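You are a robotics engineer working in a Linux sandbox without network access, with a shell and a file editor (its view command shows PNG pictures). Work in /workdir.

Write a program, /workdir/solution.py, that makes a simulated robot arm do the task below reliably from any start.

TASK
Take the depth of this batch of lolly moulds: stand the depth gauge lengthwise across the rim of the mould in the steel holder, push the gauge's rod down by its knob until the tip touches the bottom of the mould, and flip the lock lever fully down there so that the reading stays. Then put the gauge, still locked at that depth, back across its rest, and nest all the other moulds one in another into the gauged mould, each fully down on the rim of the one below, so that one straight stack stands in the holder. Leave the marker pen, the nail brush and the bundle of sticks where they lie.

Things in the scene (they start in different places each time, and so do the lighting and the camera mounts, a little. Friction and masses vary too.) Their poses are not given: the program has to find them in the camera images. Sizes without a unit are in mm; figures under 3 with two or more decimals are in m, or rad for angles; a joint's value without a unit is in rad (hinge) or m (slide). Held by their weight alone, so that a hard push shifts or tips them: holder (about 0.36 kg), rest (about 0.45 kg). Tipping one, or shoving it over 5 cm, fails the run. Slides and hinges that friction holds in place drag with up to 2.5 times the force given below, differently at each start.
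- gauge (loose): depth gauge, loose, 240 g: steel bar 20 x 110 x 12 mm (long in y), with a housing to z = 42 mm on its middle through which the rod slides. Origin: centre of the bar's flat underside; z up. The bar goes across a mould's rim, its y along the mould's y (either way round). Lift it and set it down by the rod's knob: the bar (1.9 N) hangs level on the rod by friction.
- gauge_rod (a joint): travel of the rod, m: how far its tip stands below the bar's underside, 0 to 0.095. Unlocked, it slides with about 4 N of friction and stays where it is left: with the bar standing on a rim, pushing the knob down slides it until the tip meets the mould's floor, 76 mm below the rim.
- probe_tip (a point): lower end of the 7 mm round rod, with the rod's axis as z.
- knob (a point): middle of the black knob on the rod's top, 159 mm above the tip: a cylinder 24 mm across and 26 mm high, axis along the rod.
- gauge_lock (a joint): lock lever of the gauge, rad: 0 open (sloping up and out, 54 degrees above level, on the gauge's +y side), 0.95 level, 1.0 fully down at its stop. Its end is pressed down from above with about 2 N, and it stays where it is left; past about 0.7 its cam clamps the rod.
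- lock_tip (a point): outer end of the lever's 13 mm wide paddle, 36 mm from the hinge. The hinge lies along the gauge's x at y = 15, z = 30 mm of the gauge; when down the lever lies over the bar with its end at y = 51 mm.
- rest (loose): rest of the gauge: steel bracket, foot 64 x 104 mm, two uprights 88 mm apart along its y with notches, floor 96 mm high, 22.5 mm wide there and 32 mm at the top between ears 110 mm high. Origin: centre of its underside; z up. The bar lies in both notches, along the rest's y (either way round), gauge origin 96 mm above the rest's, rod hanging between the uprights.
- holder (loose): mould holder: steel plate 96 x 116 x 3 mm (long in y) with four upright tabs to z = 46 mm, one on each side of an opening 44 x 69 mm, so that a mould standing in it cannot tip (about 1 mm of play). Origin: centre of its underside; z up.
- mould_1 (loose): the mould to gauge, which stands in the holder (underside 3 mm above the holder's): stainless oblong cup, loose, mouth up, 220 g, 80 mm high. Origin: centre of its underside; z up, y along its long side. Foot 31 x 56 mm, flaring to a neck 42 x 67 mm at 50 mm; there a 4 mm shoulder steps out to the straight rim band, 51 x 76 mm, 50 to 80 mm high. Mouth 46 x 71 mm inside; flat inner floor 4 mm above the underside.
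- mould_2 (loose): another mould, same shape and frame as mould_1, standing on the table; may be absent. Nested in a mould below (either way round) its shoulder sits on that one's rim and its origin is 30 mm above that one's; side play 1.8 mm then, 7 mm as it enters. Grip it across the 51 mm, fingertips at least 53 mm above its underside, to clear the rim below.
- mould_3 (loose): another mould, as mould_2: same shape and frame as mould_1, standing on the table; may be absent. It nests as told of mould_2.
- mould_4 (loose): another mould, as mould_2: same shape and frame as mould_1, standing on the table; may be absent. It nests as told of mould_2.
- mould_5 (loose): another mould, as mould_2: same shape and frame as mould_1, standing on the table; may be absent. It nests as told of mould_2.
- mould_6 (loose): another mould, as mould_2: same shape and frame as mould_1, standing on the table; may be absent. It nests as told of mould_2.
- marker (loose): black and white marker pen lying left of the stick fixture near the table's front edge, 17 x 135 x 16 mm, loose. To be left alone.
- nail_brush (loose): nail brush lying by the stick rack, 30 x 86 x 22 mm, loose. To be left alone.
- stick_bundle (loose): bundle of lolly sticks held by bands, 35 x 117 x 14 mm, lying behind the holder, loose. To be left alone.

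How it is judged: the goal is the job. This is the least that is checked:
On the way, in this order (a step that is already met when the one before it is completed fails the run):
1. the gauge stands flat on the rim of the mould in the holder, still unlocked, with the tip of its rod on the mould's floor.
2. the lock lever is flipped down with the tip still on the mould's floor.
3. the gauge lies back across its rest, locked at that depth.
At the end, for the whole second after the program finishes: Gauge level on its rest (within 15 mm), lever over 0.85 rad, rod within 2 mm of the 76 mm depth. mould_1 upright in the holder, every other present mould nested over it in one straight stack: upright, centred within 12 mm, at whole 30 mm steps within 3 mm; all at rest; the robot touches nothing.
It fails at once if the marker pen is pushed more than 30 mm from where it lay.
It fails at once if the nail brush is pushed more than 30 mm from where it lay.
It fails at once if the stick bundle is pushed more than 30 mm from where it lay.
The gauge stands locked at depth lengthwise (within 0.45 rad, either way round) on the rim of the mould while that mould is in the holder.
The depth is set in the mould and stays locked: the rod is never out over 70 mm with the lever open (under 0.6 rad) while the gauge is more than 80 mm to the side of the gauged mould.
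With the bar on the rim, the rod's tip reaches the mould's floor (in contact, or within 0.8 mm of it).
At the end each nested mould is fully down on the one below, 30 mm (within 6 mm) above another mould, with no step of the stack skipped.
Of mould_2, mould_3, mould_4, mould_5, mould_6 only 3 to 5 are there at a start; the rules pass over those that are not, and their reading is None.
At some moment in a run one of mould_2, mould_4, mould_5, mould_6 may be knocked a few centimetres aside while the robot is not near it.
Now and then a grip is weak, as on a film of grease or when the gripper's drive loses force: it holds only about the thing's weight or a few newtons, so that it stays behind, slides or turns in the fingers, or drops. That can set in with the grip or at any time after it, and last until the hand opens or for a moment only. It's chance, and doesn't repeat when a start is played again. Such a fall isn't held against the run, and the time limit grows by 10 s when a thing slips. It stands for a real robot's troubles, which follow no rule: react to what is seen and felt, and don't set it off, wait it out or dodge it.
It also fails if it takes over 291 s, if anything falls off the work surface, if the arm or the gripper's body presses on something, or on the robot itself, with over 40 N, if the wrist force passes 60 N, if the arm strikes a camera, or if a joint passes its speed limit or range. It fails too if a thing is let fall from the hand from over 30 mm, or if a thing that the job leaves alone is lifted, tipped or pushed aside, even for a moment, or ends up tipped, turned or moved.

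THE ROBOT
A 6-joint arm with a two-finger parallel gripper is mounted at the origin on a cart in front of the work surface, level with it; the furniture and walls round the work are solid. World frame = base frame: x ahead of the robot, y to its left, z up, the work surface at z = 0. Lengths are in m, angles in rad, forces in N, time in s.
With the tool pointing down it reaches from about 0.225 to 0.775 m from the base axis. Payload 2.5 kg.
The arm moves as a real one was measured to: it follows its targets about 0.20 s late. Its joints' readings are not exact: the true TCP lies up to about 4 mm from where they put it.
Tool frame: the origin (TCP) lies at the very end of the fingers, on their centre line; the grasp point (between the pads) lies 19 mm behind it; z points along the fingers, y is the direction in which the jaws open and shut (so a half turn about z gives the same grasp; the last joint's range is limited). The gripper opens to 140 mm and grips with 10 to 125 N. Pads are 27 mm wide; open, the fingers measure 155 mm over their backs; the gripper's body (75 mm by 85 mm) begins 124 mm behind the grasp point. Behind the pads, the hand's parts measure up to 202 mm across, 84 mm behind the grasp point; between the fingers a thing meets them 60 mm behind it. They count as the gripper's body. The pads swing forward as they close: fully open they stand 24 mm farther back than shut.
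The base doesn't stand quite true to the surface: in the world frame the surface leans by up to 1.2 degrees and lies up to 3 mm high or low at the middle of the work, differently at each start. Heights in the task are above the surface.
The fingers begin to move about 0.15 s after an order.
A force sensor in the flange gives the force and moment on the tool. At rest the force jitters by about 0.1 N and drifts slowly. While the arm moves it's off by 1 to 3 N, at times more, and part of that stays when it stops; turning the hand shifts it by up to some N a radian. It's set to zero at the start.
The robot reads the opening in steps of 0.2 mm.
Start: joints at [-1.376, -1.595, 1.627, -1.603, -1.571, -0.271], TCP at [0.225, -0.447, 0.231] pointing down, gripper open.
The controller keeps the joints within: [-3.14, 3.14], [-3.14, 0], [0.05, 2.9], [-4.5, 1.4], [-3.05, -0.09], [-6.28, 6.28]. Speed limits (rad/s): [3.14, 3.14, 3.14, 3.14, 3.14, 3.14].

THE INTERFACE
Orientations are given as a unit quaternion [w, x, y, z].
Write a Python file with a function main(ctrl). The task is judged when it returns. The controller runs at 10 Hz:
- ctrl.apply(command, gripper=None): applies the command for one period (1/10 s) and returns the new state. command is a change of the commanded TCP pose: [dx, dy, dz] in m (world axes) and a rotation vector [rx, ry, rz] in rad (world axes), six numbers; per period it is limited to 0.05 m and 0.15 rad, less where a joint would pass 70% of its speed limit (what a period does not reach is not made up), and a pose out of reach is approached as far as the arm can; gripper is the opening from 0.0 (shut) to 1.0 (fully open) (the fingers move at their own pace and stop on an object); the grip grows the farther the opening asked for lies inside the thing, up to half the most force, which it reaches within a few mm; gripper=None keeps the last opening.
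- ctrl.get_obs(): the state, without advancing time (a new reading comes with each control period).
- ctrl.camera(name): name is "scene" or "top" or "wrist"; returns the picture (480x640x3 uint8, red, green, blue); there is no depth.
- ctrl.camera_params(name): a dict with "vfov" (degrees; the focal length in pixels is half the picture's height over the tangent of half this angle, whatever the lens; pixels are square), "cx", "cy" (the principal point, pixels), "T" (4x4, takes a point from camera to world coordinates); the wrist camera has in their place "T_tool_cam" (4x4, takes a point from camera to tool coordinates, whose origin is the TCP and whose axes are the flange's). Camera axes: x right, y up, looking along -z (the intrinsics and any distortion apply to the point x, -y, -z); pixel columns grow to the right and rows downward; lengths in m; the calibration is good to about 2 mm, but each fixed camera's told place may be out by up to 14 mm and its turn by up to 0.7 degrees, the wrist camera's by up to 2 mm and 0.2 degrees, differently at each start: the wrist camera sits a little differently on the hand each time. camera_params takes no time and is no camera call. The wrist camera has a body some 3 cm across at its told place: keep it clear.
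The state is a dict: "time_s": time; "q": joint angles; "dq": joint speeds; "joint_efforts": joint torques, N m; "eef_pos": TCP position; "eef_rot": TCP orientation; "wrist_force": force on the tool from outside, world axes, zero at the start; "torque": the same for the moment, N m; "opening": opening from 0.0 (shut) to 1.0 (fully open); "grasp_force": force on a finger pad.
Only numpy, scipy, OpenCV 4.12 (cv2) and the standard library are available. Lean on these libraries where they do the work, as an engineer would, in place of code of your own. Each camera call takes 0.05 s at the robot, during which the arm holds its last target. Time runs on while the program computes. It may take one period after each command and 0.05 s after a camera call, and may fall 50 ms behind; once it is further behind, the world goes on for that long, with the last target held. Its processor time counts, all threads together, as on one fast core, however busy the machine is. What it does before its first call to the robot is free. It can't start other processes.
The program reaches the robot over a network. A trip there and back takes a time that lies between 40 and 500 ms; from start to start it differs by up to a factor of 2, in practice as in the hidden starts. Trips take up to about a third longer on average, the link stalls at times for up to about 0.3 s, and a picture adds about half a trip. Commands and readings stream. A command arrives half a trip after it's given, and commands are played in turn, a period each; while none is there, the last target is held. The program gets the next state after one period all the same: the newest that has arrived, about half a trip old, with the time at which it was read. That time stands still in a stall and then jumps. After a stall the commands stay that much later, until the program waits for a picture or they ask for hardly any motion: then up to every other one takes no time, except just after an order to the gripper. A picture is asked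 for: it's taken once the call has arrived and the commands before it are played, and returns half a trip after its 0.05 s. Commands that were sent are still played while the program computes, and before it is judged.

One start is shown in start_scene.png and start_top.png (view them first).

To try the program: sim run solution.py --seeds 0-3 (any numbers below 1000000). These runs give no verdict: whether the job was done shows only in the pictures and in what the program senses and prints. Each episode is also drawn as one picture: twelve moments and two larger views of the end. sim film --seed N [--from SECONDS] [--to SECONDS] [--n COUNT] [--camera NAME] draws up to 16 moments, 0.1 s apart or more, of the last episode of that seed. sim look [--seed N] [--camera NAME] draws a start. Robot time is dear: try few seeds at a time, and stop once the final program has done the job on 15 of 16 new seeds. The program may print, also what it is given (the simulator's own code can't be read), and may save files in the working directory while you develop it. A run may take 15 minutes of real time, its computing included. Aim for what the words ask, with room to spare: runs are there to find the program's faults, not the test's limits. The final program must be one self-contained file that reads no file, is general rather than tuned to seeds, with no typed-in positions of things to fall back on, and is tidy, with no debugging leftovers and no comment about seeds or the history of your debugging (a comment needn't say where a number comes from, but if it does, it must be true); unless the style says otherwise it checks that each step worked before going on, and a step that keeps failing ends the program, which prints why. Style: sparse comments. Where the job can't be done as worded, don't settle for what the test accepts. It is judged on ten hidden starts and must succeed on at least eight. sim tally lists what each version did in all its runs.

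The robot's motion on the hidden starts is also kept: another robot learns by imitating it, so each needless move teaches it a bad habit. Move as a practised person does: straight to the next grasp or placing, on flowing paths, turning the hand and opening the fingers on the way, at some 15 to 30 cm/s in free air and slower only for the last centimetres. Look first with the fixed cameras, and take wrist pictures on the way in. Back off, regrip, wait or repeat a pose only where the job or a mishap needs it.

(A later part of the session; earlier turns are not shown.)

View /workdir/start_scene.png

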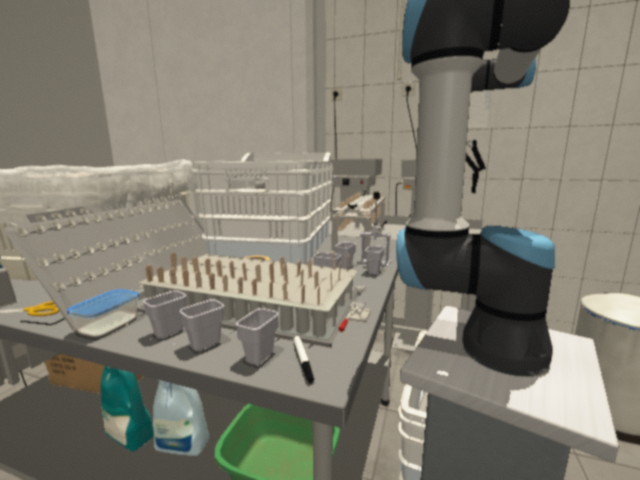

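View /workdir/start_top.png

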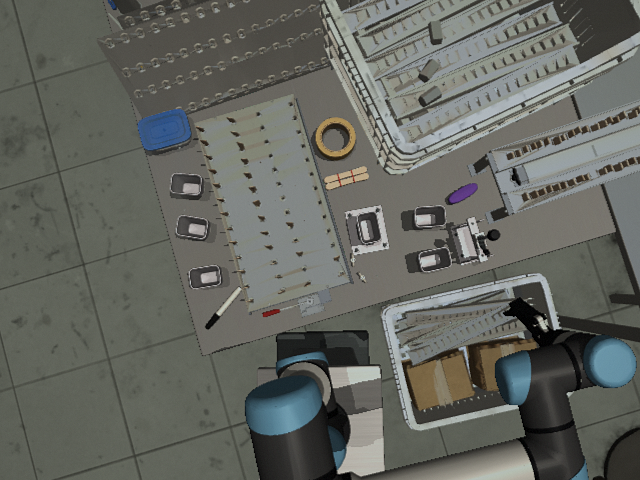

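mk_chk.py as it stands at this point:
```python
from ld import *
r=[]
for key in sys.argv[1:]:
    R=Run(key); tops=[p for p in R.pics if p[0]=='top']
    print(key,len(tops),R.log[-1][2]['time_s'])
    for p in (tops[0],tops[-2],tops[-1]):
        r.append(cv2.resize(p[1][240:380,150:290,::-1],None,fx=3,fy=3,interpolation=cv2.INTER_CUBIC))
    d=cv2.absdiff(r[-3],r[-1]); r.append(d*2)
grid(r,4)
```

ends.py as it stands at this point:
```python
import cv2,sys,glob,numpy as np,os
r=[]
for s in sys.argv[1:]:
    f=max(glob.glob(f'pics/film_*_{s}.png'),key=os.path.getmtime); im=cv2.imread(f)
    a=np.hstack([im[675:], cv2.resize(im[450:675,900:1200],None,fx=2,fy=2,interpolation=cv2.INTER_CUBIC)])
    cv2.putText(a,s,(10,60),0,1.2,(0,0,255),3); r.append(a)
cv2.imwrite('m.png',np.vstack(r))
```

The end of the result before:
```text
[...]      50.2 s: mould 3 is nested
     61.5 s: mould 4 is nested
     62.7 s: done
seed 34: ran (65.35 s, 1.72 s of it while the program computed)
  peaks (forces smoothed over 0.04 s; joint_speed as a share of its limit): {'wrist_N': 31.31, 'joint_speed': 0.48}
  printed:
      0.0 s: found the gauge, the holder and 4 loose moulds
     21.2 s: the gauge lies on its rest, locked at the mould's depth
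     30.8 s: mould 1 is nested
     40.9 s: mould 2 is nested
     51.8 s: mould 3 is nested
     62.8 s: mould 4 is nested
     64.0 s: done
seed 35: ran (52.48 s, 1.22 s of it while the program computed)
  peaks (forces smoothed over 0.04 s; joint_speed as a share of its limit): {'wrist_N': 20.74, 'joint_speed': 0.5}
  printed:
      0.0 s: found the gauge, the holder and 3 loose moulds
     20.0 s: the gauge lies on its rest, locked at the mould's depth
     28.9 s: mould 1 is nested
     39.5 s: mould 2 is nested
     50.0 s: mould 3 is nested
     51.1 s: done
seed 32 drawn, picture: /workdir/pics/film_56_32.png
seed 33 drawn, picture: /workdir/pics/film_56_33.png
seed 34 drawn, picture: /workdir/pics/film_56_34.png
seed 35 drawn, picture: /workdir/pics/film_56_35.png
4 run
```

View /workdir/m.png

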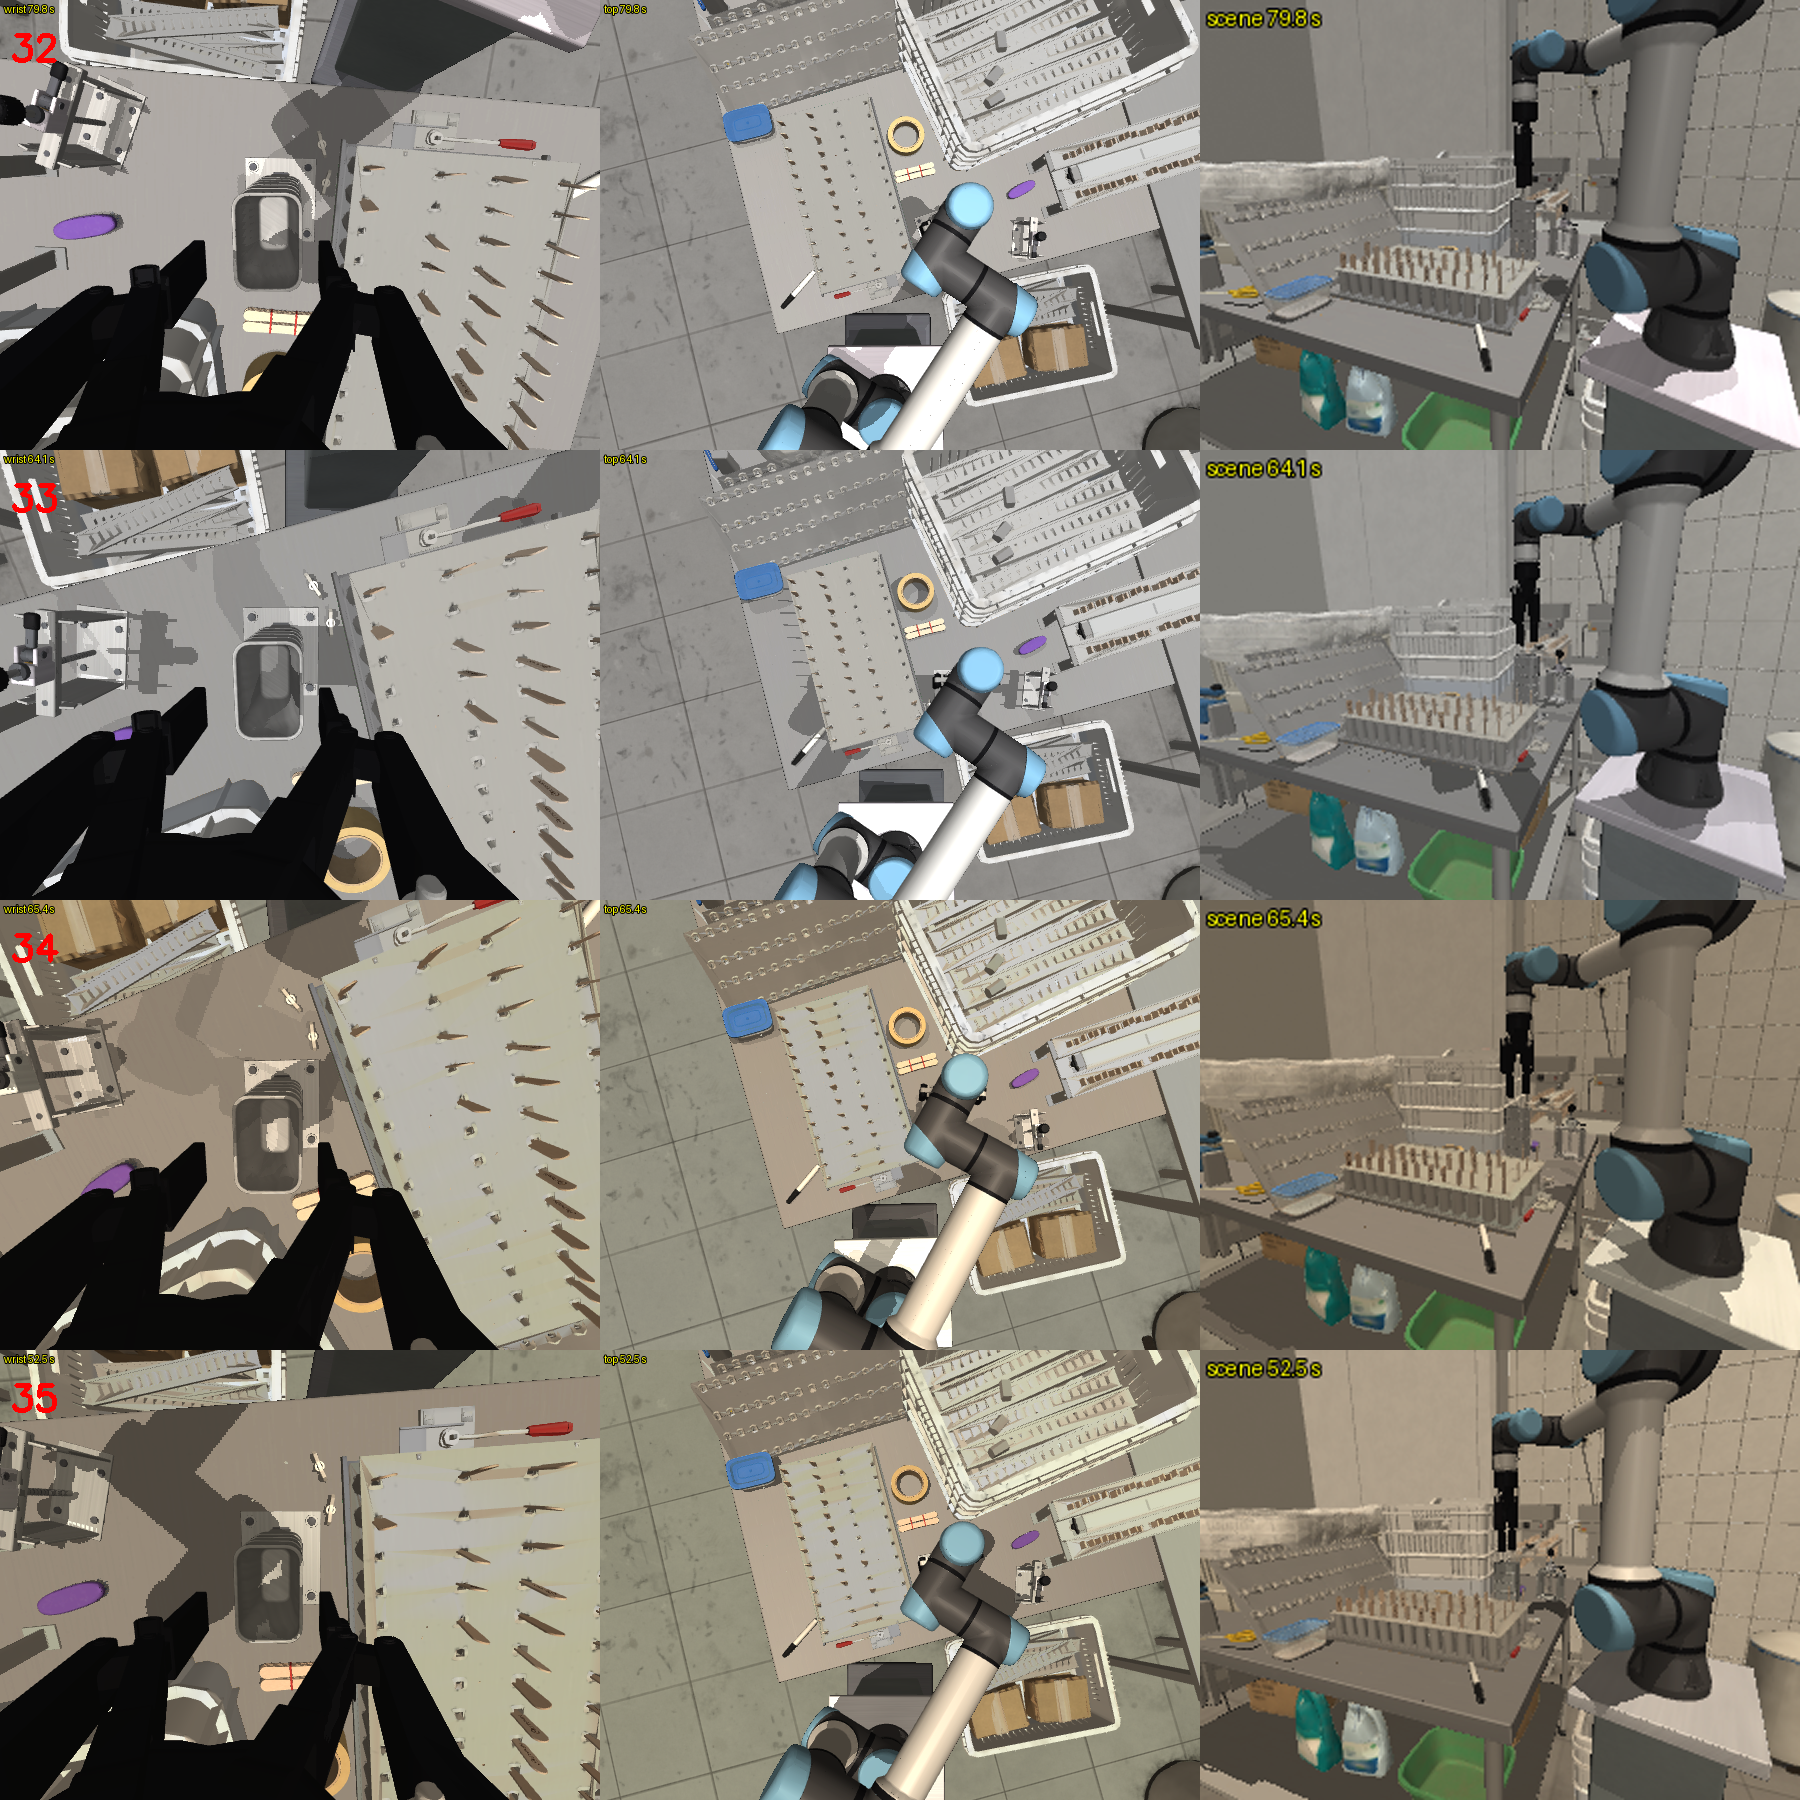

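```bash
cd /workdir && python3 mk_chk.py 0.3265 && cp m.png a.png; sim run solution.py --seeds 36-39 && python3 ends.py 36 37 38 39
```

View /workdir/a.png

View /workdir/m.png

```text
0.3265 7 141.45
seed 36: ran (61.64 s, 1.12 s of it while the program computed)
  peaks (forces smoothed over 0.04 s; joint_speed as a share of its limit): {'wrist_N': 33.12, 'joint_speed': 0.49}
  printed:
      0.0 s: found the gauge, the holder and 4 loose moulds
     20.0 s: the gauge lies on its rest, locked at the mould's depth
     29.5 s: mould 1 is nested
     38.1 s: mould 2 is nested
     48.7 s: mould 3 is nested
     59.1 s: mould 4 is nested
     60.3 s: done
seed 37: ran (73.59 s, 1.43 s of it while the program computed)
  peaks (forces smoothed over 0.04 s; joint_speed as a share of its limit): {'wrist_N': 22.42, 'joint_speed': 0.49}
  printed:
      0.0 s: found the gauge, the holder and 5 loose moulds
     20.3 s: the gauge lies on its rest, locked at the mould's depth
     29.1 s: mould 1 is nested
     38.6 s: mould 2 is nested
     49.5 s: mould 3 is nested
     60.0 s: mould 4 is nested
     71.1 s: mould 5 is nested
     72.2 s: done
seed 38: ran (77.97 s, 1.34 s of it while the program computed)
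  peaks (forces smoothed over 0.04 s; joint_speed as a share of its limit): {'wrist_N': 32.79, 'joint_speed': 0.5}
  printed:
      0.0 s: found the gauge, the holder and 5 loose moulds
     22.1 s: the gauge lies on its rest, locked at the mould's depth
     31.5 s: mould 1 is nested
     41.2 s: mould 2 is nested
     52.3 s: mould 3 is nested
     63.4 s: mould 4 is nested
     75.3 s: mould 5 is nested
     76.6 s: done
seed 39: ran (75.18 s, 1.43 s of it while the program computed)
  peaks (forces smoothed over 0.04 s; joint_speed as a share of its limit): {'wrist_N': 35.12, 'joint_speed': 0.49}
  printed:
      0.0 s: found the gauge, the holder and 5 loose moulds
     23.1 s: the gauge lies on its rest, locked at the mould's depth
     32.4 s: mould 1 is nested
     41.5 s: mould 2 is nested
     51.6 s: mould 3 is nested
     61.9 s: mould 4 is nested
     72.7 s: mould 5 is nested
     73.8 s: done
seed 36 drawn, picture: /workdir/pics/film_60_36.png
seed 37 drawn, picture: /workdir/pics/film_60_37.png
seed 38 drawn, picture: /workdir/pics/film_60_38.png
seed 39 drawn, picture: /workdir/pics/film_60_39.png
4 run
```

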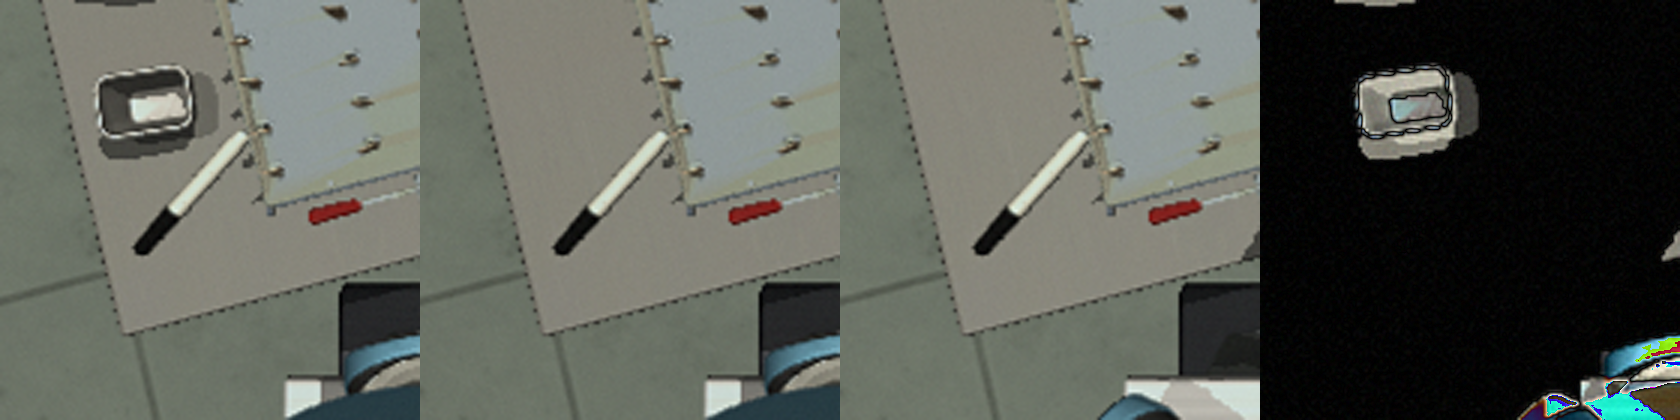

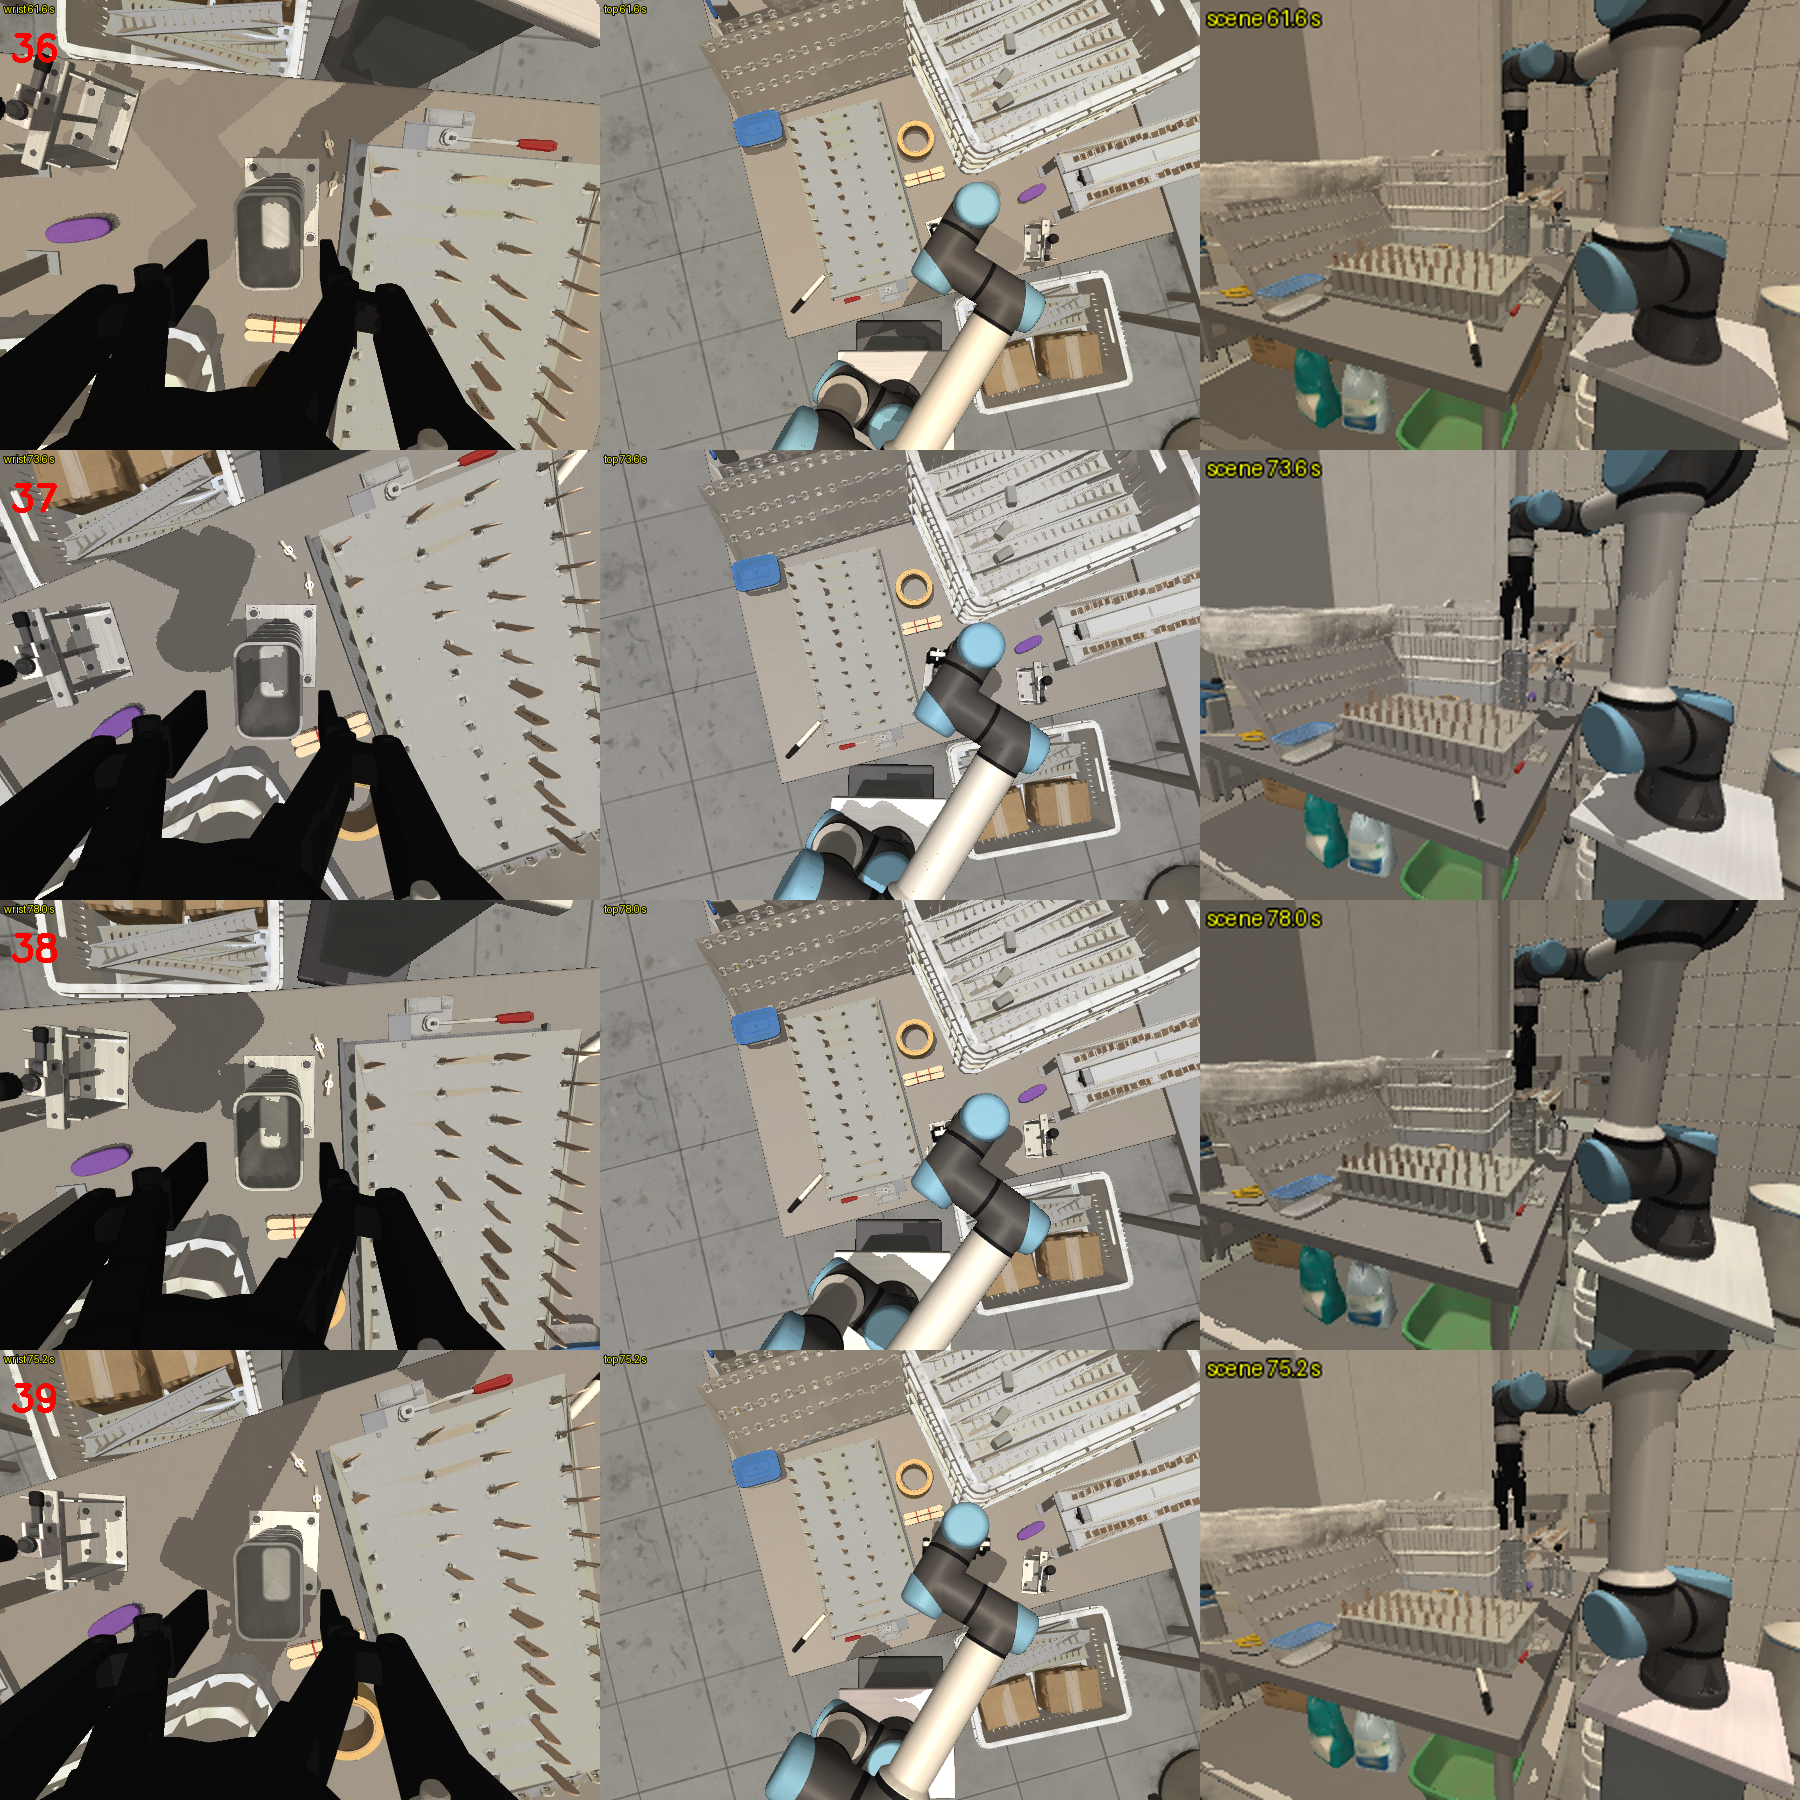

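```bash
cd /workdir && sim run solution.py --seeds 40-43 && python3 ends.py 40 41 42 43
```

View /workdir/m.png

```text
seed 40: ran (74.02 s, 1.25 s of it while the program computed)
  peaks (forces smoothed over 0.04 s; joint_speed as a share of its limit): {'wrist_N': 24.74, 'joint_speed': 0.48}
  printed:
      0.0 s: found the gauge, the holder and 5 loose moulds
     19.8 s: the gauge lies on its rest, locked at the mould's depth
     29.5 s: mould 1 is nested
     39.2 s: mould 2 is nested
     49.7 s: mould 3 is nested
     60.3 s: mould 4 is nested
     71.5 s: mould 5 is nested
     72.7 s: done
seed 41: ran (76.24 s, 1.23 s of it while the program computed)
  peaks (forces smoothed over 0.04 s; joint_speed as a share of its limit): {'wrist_N': 35.94, 'joint_speed': 0.49}
  printed:
      0.0 s: found the gauge, the holder and 5 loose moulds
     21.5 s: the gauge lies on its rest, locked at the mould's depth
     30.9 s: mould 1 is nested
     40.6 s: mould 2 is nested
     51.0 s: mould 3 is nested
     62.0 s: mould 4 is nested
     73.6 s: mould 5 is nested
     74.8 s: done
seed 42: ran (54.42 s, 1.06 s of it while the program computed)
  peaks (forces smoothed over 0.04 s; joint_speed as a share of its limit): {'wrist_N': 32.57, 'joint_speed': 0.49}
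  printed:
      0.0 s: found the gauge, the holder and 3 loose moulds
     21.4 s: the gauge lies on its rest, locked at the mould's depth
     30.7 s: mould 1 is nested
     40.5 s: mould 2 is nested
     52.0 s: mould 3 is nested
     53.0 s: done
seed 43: ran (65.48 s, 0.86 s of it while the program computed)
  peaks (forces smoothed over 0.04 s; joint_speed as a share of its limit): {'wrist_N': 26.47, 'joint_speed': 0.49}
  printed:
      0.0 s: found the gauge, the holder and 4 loose moulds
     20.6 s: the gauge lies on its rest, locked at the mould's depth
     30.1 s: mould 1 is nested
     40.8 s: mould 2 is nested
     51.8 s: mould 3 is nested
     62.9 s: mould 4 is nested
     64.1 s: done
seed 40 drawn, picture: /workdir/pics/film_64_40.png
seed 41 drawn, picture: /workdir/pics/film_64_41.png
seed 42 drawn, picture: /workdir/pics/film_64_42.png
seed 43 drawn, picture: /workdir/pics/film_64_43.png
4 run
```

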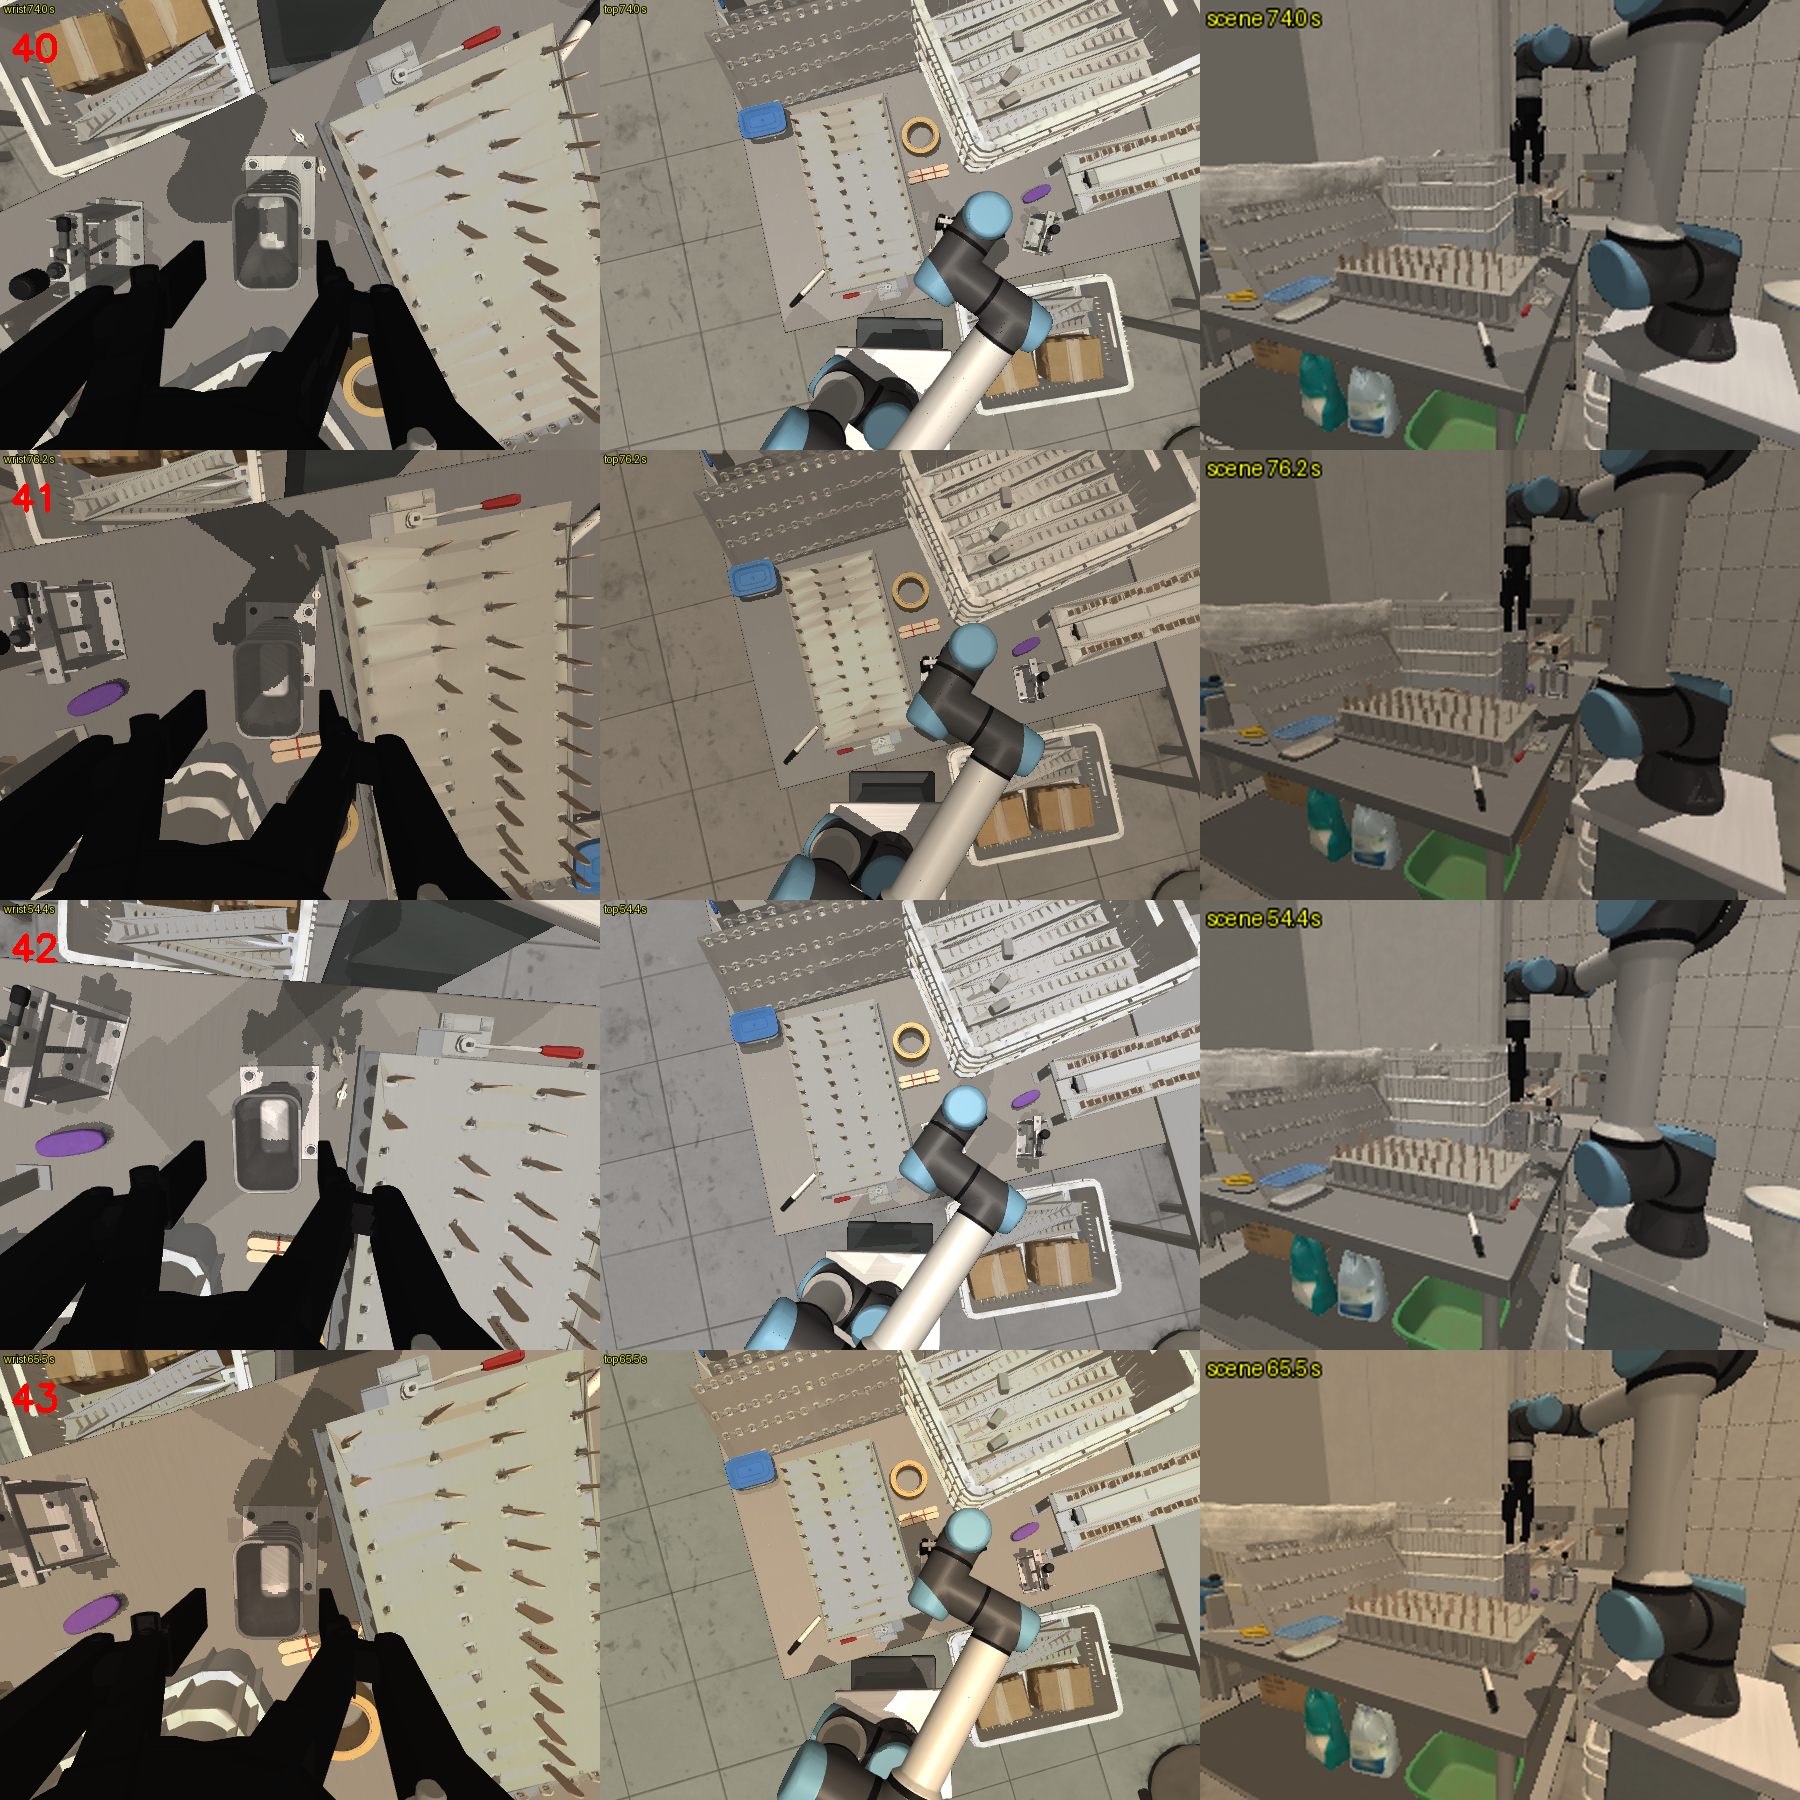

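```bash
cd /workdir && sim run solution.py --seeds 44-47 && python3 ends.py 44 45 46 47; sim tally
```

View /workdir/m.png

```text
seed 44: ran (53.3 s, 0.73 s of it while the program computed)
  peaks (forces smoothed over 0.04 s; joint_speed as a share of its limit): {'wrist_N': 25.63, 'joint_speed': 0.49}
  printed:
      0.0 s: found the gauge, the holder and 3 loose moulds
     22.0 s: the gauge lies on its rest, locked at the mould's depth
     30.6 s: mould 1 is nested
     40.0 s: mould 2 is nested
     50.9 s: mould 3 is nested
     51.9 s: done
seed 45: ran (52.15 s, 0.8 s of it while the program computed)
  peaks (forces smoothed over 0.04 s; joint_speed as a share of its limit): {'wrist_N': 32.41, 'joint_speed': 0.5}
  printed:
      0.0 s: found the gauge, the holder and 3 loose moulds
     21.1 s: the gauge lies on its rest, locked at the mould's depth
     29.8 s: mould 1 is nested
     39.1 s: mould 2 is nested
     49.7 s: mould 3 is nested
     50.8 s: done
seed 46: ran (74.28 s, 0.95 s of it while the program computed)
  peaks (forces smoothed over 0.04 s; joint_speed as a share of its limit): {'wrist_N': 35.12, 'joint_speed': 0.48}
  printed:
      0.0 s: found the gauge, the holder and 5 loose moulds
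     20.9 s: the gauge lies on its rest, locked at the mould's depth
     29.6 s: mould 1 is nested
     39.1 s: mould 2 is nested
     49.8 s: mould 3 is nested
     60.8 s: mould 4 is nested
     71.8 s: mould 5 is nested
     72.9 s: done
seed 47: ran (64.89 s, 0.8 s of it while the program computed)
  peaks (forces smoothed over 0.04 s; joint_speed as a share of its limit): {'wrist_N': 26.77, 'joint_speed': 0.5}
  printed:
      0.0 s: found the gauge, the holder and 4 loose moulds
     21.1 s: the gauge lies on its rest, locked at the mould's depth
     29.1 s: a mould shifted in the fingers
     31.4 s: mould 1 is nested
     40.7 s: mould 2 is nested
     51.5 s: mould 3 is nested
     62.4 s: mould 4 is nested
     63.5 s: done
seed 44 drawn, picture: /workdir/pics/film_68_44.png
seed 45 drawn, picture: /workdir/pics/film_68_45.png
seed 46 drawn, picture: /workdir/pics/film_68_46.png
seed 47 drawn, picture: /workdir/pics/film_68_47.png
4 run
version 1, p0.py: 1 runs, on seeds 0; peak wrist force 0 N, highest fall 0 mm, largest shift of a thing to be left alone 0 mm
version 2, p1.py: 1 runs, on seeds 0; peak wrist force 1 N, highest fall 0 mm, largest shift of a thing to be left alone 0 mm
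version 3, p0.py: 11 runs, on seeds 1-11; peak wrist force 0 N, highest fall 0 mm, largest shift of a thing to be left alone 0 mm
version 4, dev.py: 1 runs, on seeds 0; peak wrist force 27 N, highest fall 0 mm, largest shift of a thing to be left alone 0 mm
version 5, dev.py: 8 runs, on seeds 1-8; peak wrist force 49 N, highest fall 1 mm, largest shift of a thing to be left alone 0 mm
version 6, dev2.py: 4 runs, on seeds 4,6,8-9; peak wrist force 18 N, highest fall 124 mm, largest shift of a thing to be left alone 13 mm
version 7, dev.py: 8 runs, on seeds 3,9-15; peak wrist force 56 N, highest fall 0 mm, largest shift of a thing to be left alone 0 mm
version 8, dev.py: 4 runs, on seeds 12,16-18; peak wrist force 34 N, highest fall 0 mm, largest shift of a thing to be left alone 1 mm
version 9, solution.py: 12 runs, on seeds 20-31; peak wrist force 61 N, highest fall 0 mm, largest shift of a thing to be left alone 0 mm
version 10, dev.py: 1 runs, on seeds 31; peak wrist force 60 N, highest fall 0 mm, largest shift of a thing to be left alone 0 mm
version 11, dev.py: 1 runs, on seeds 31; peak wrist force 35 N, highest fall 0 mm, largest shift of a thing to be left alone 0 mm
version 12, solution.py as it stands: 16 runs, on seeds 32-47; peak wrist force 43 N, highest fall 0 mm, largest shift of a thing to be left alone 0 mm
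```

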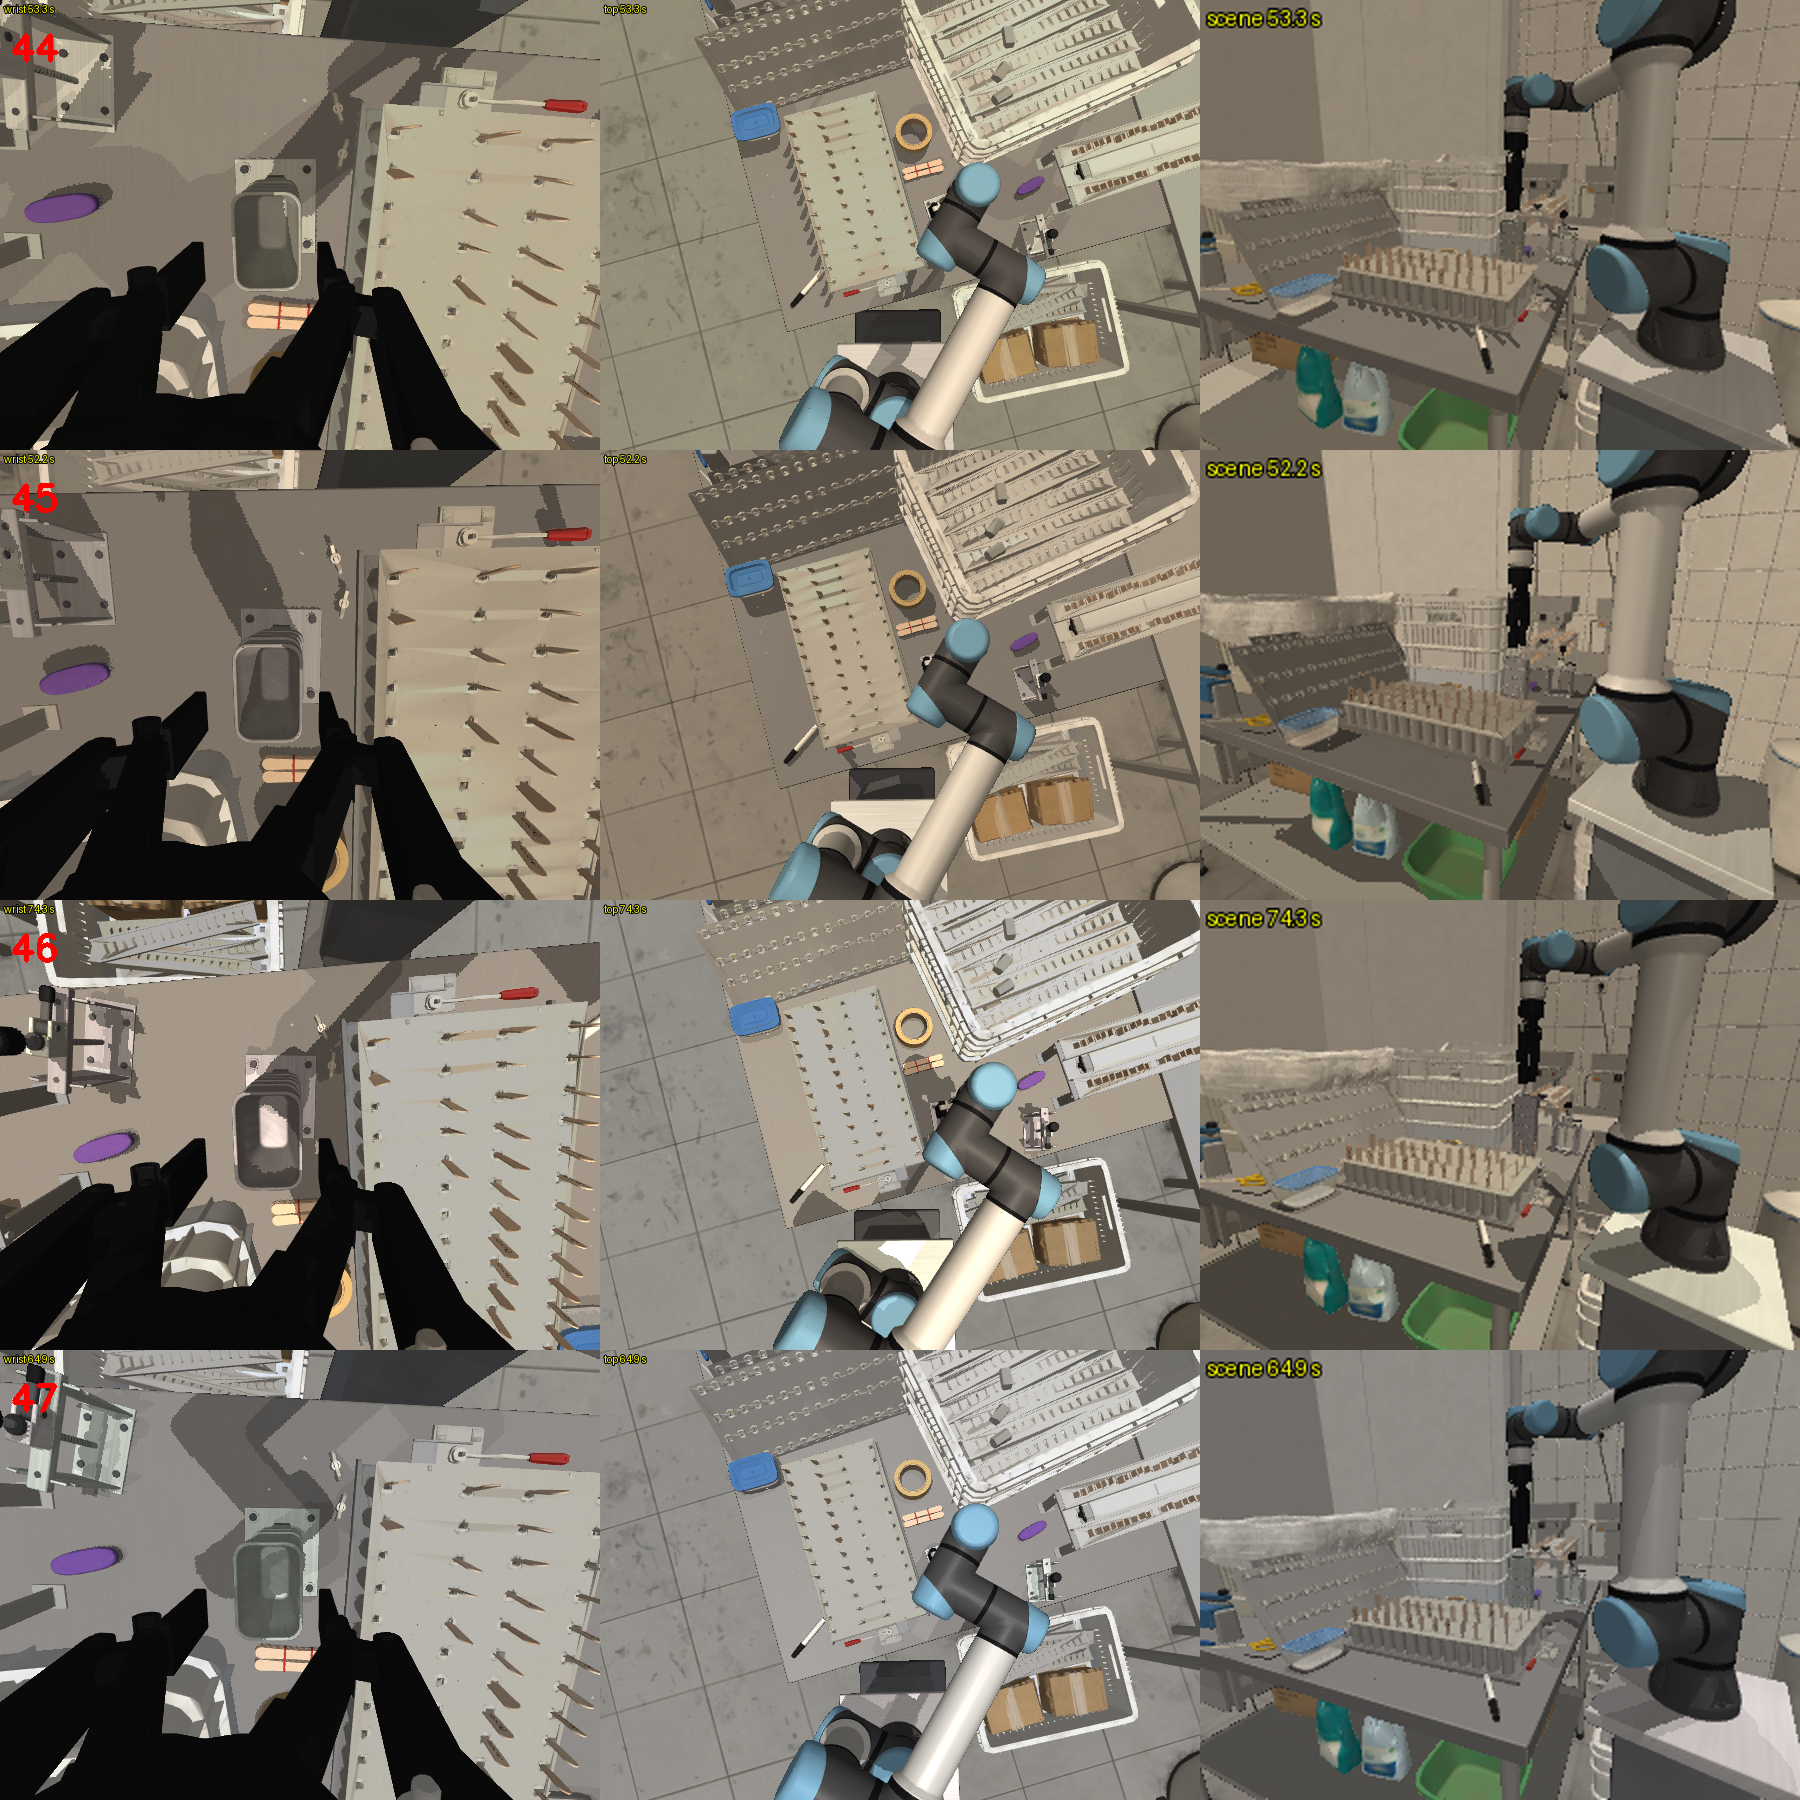

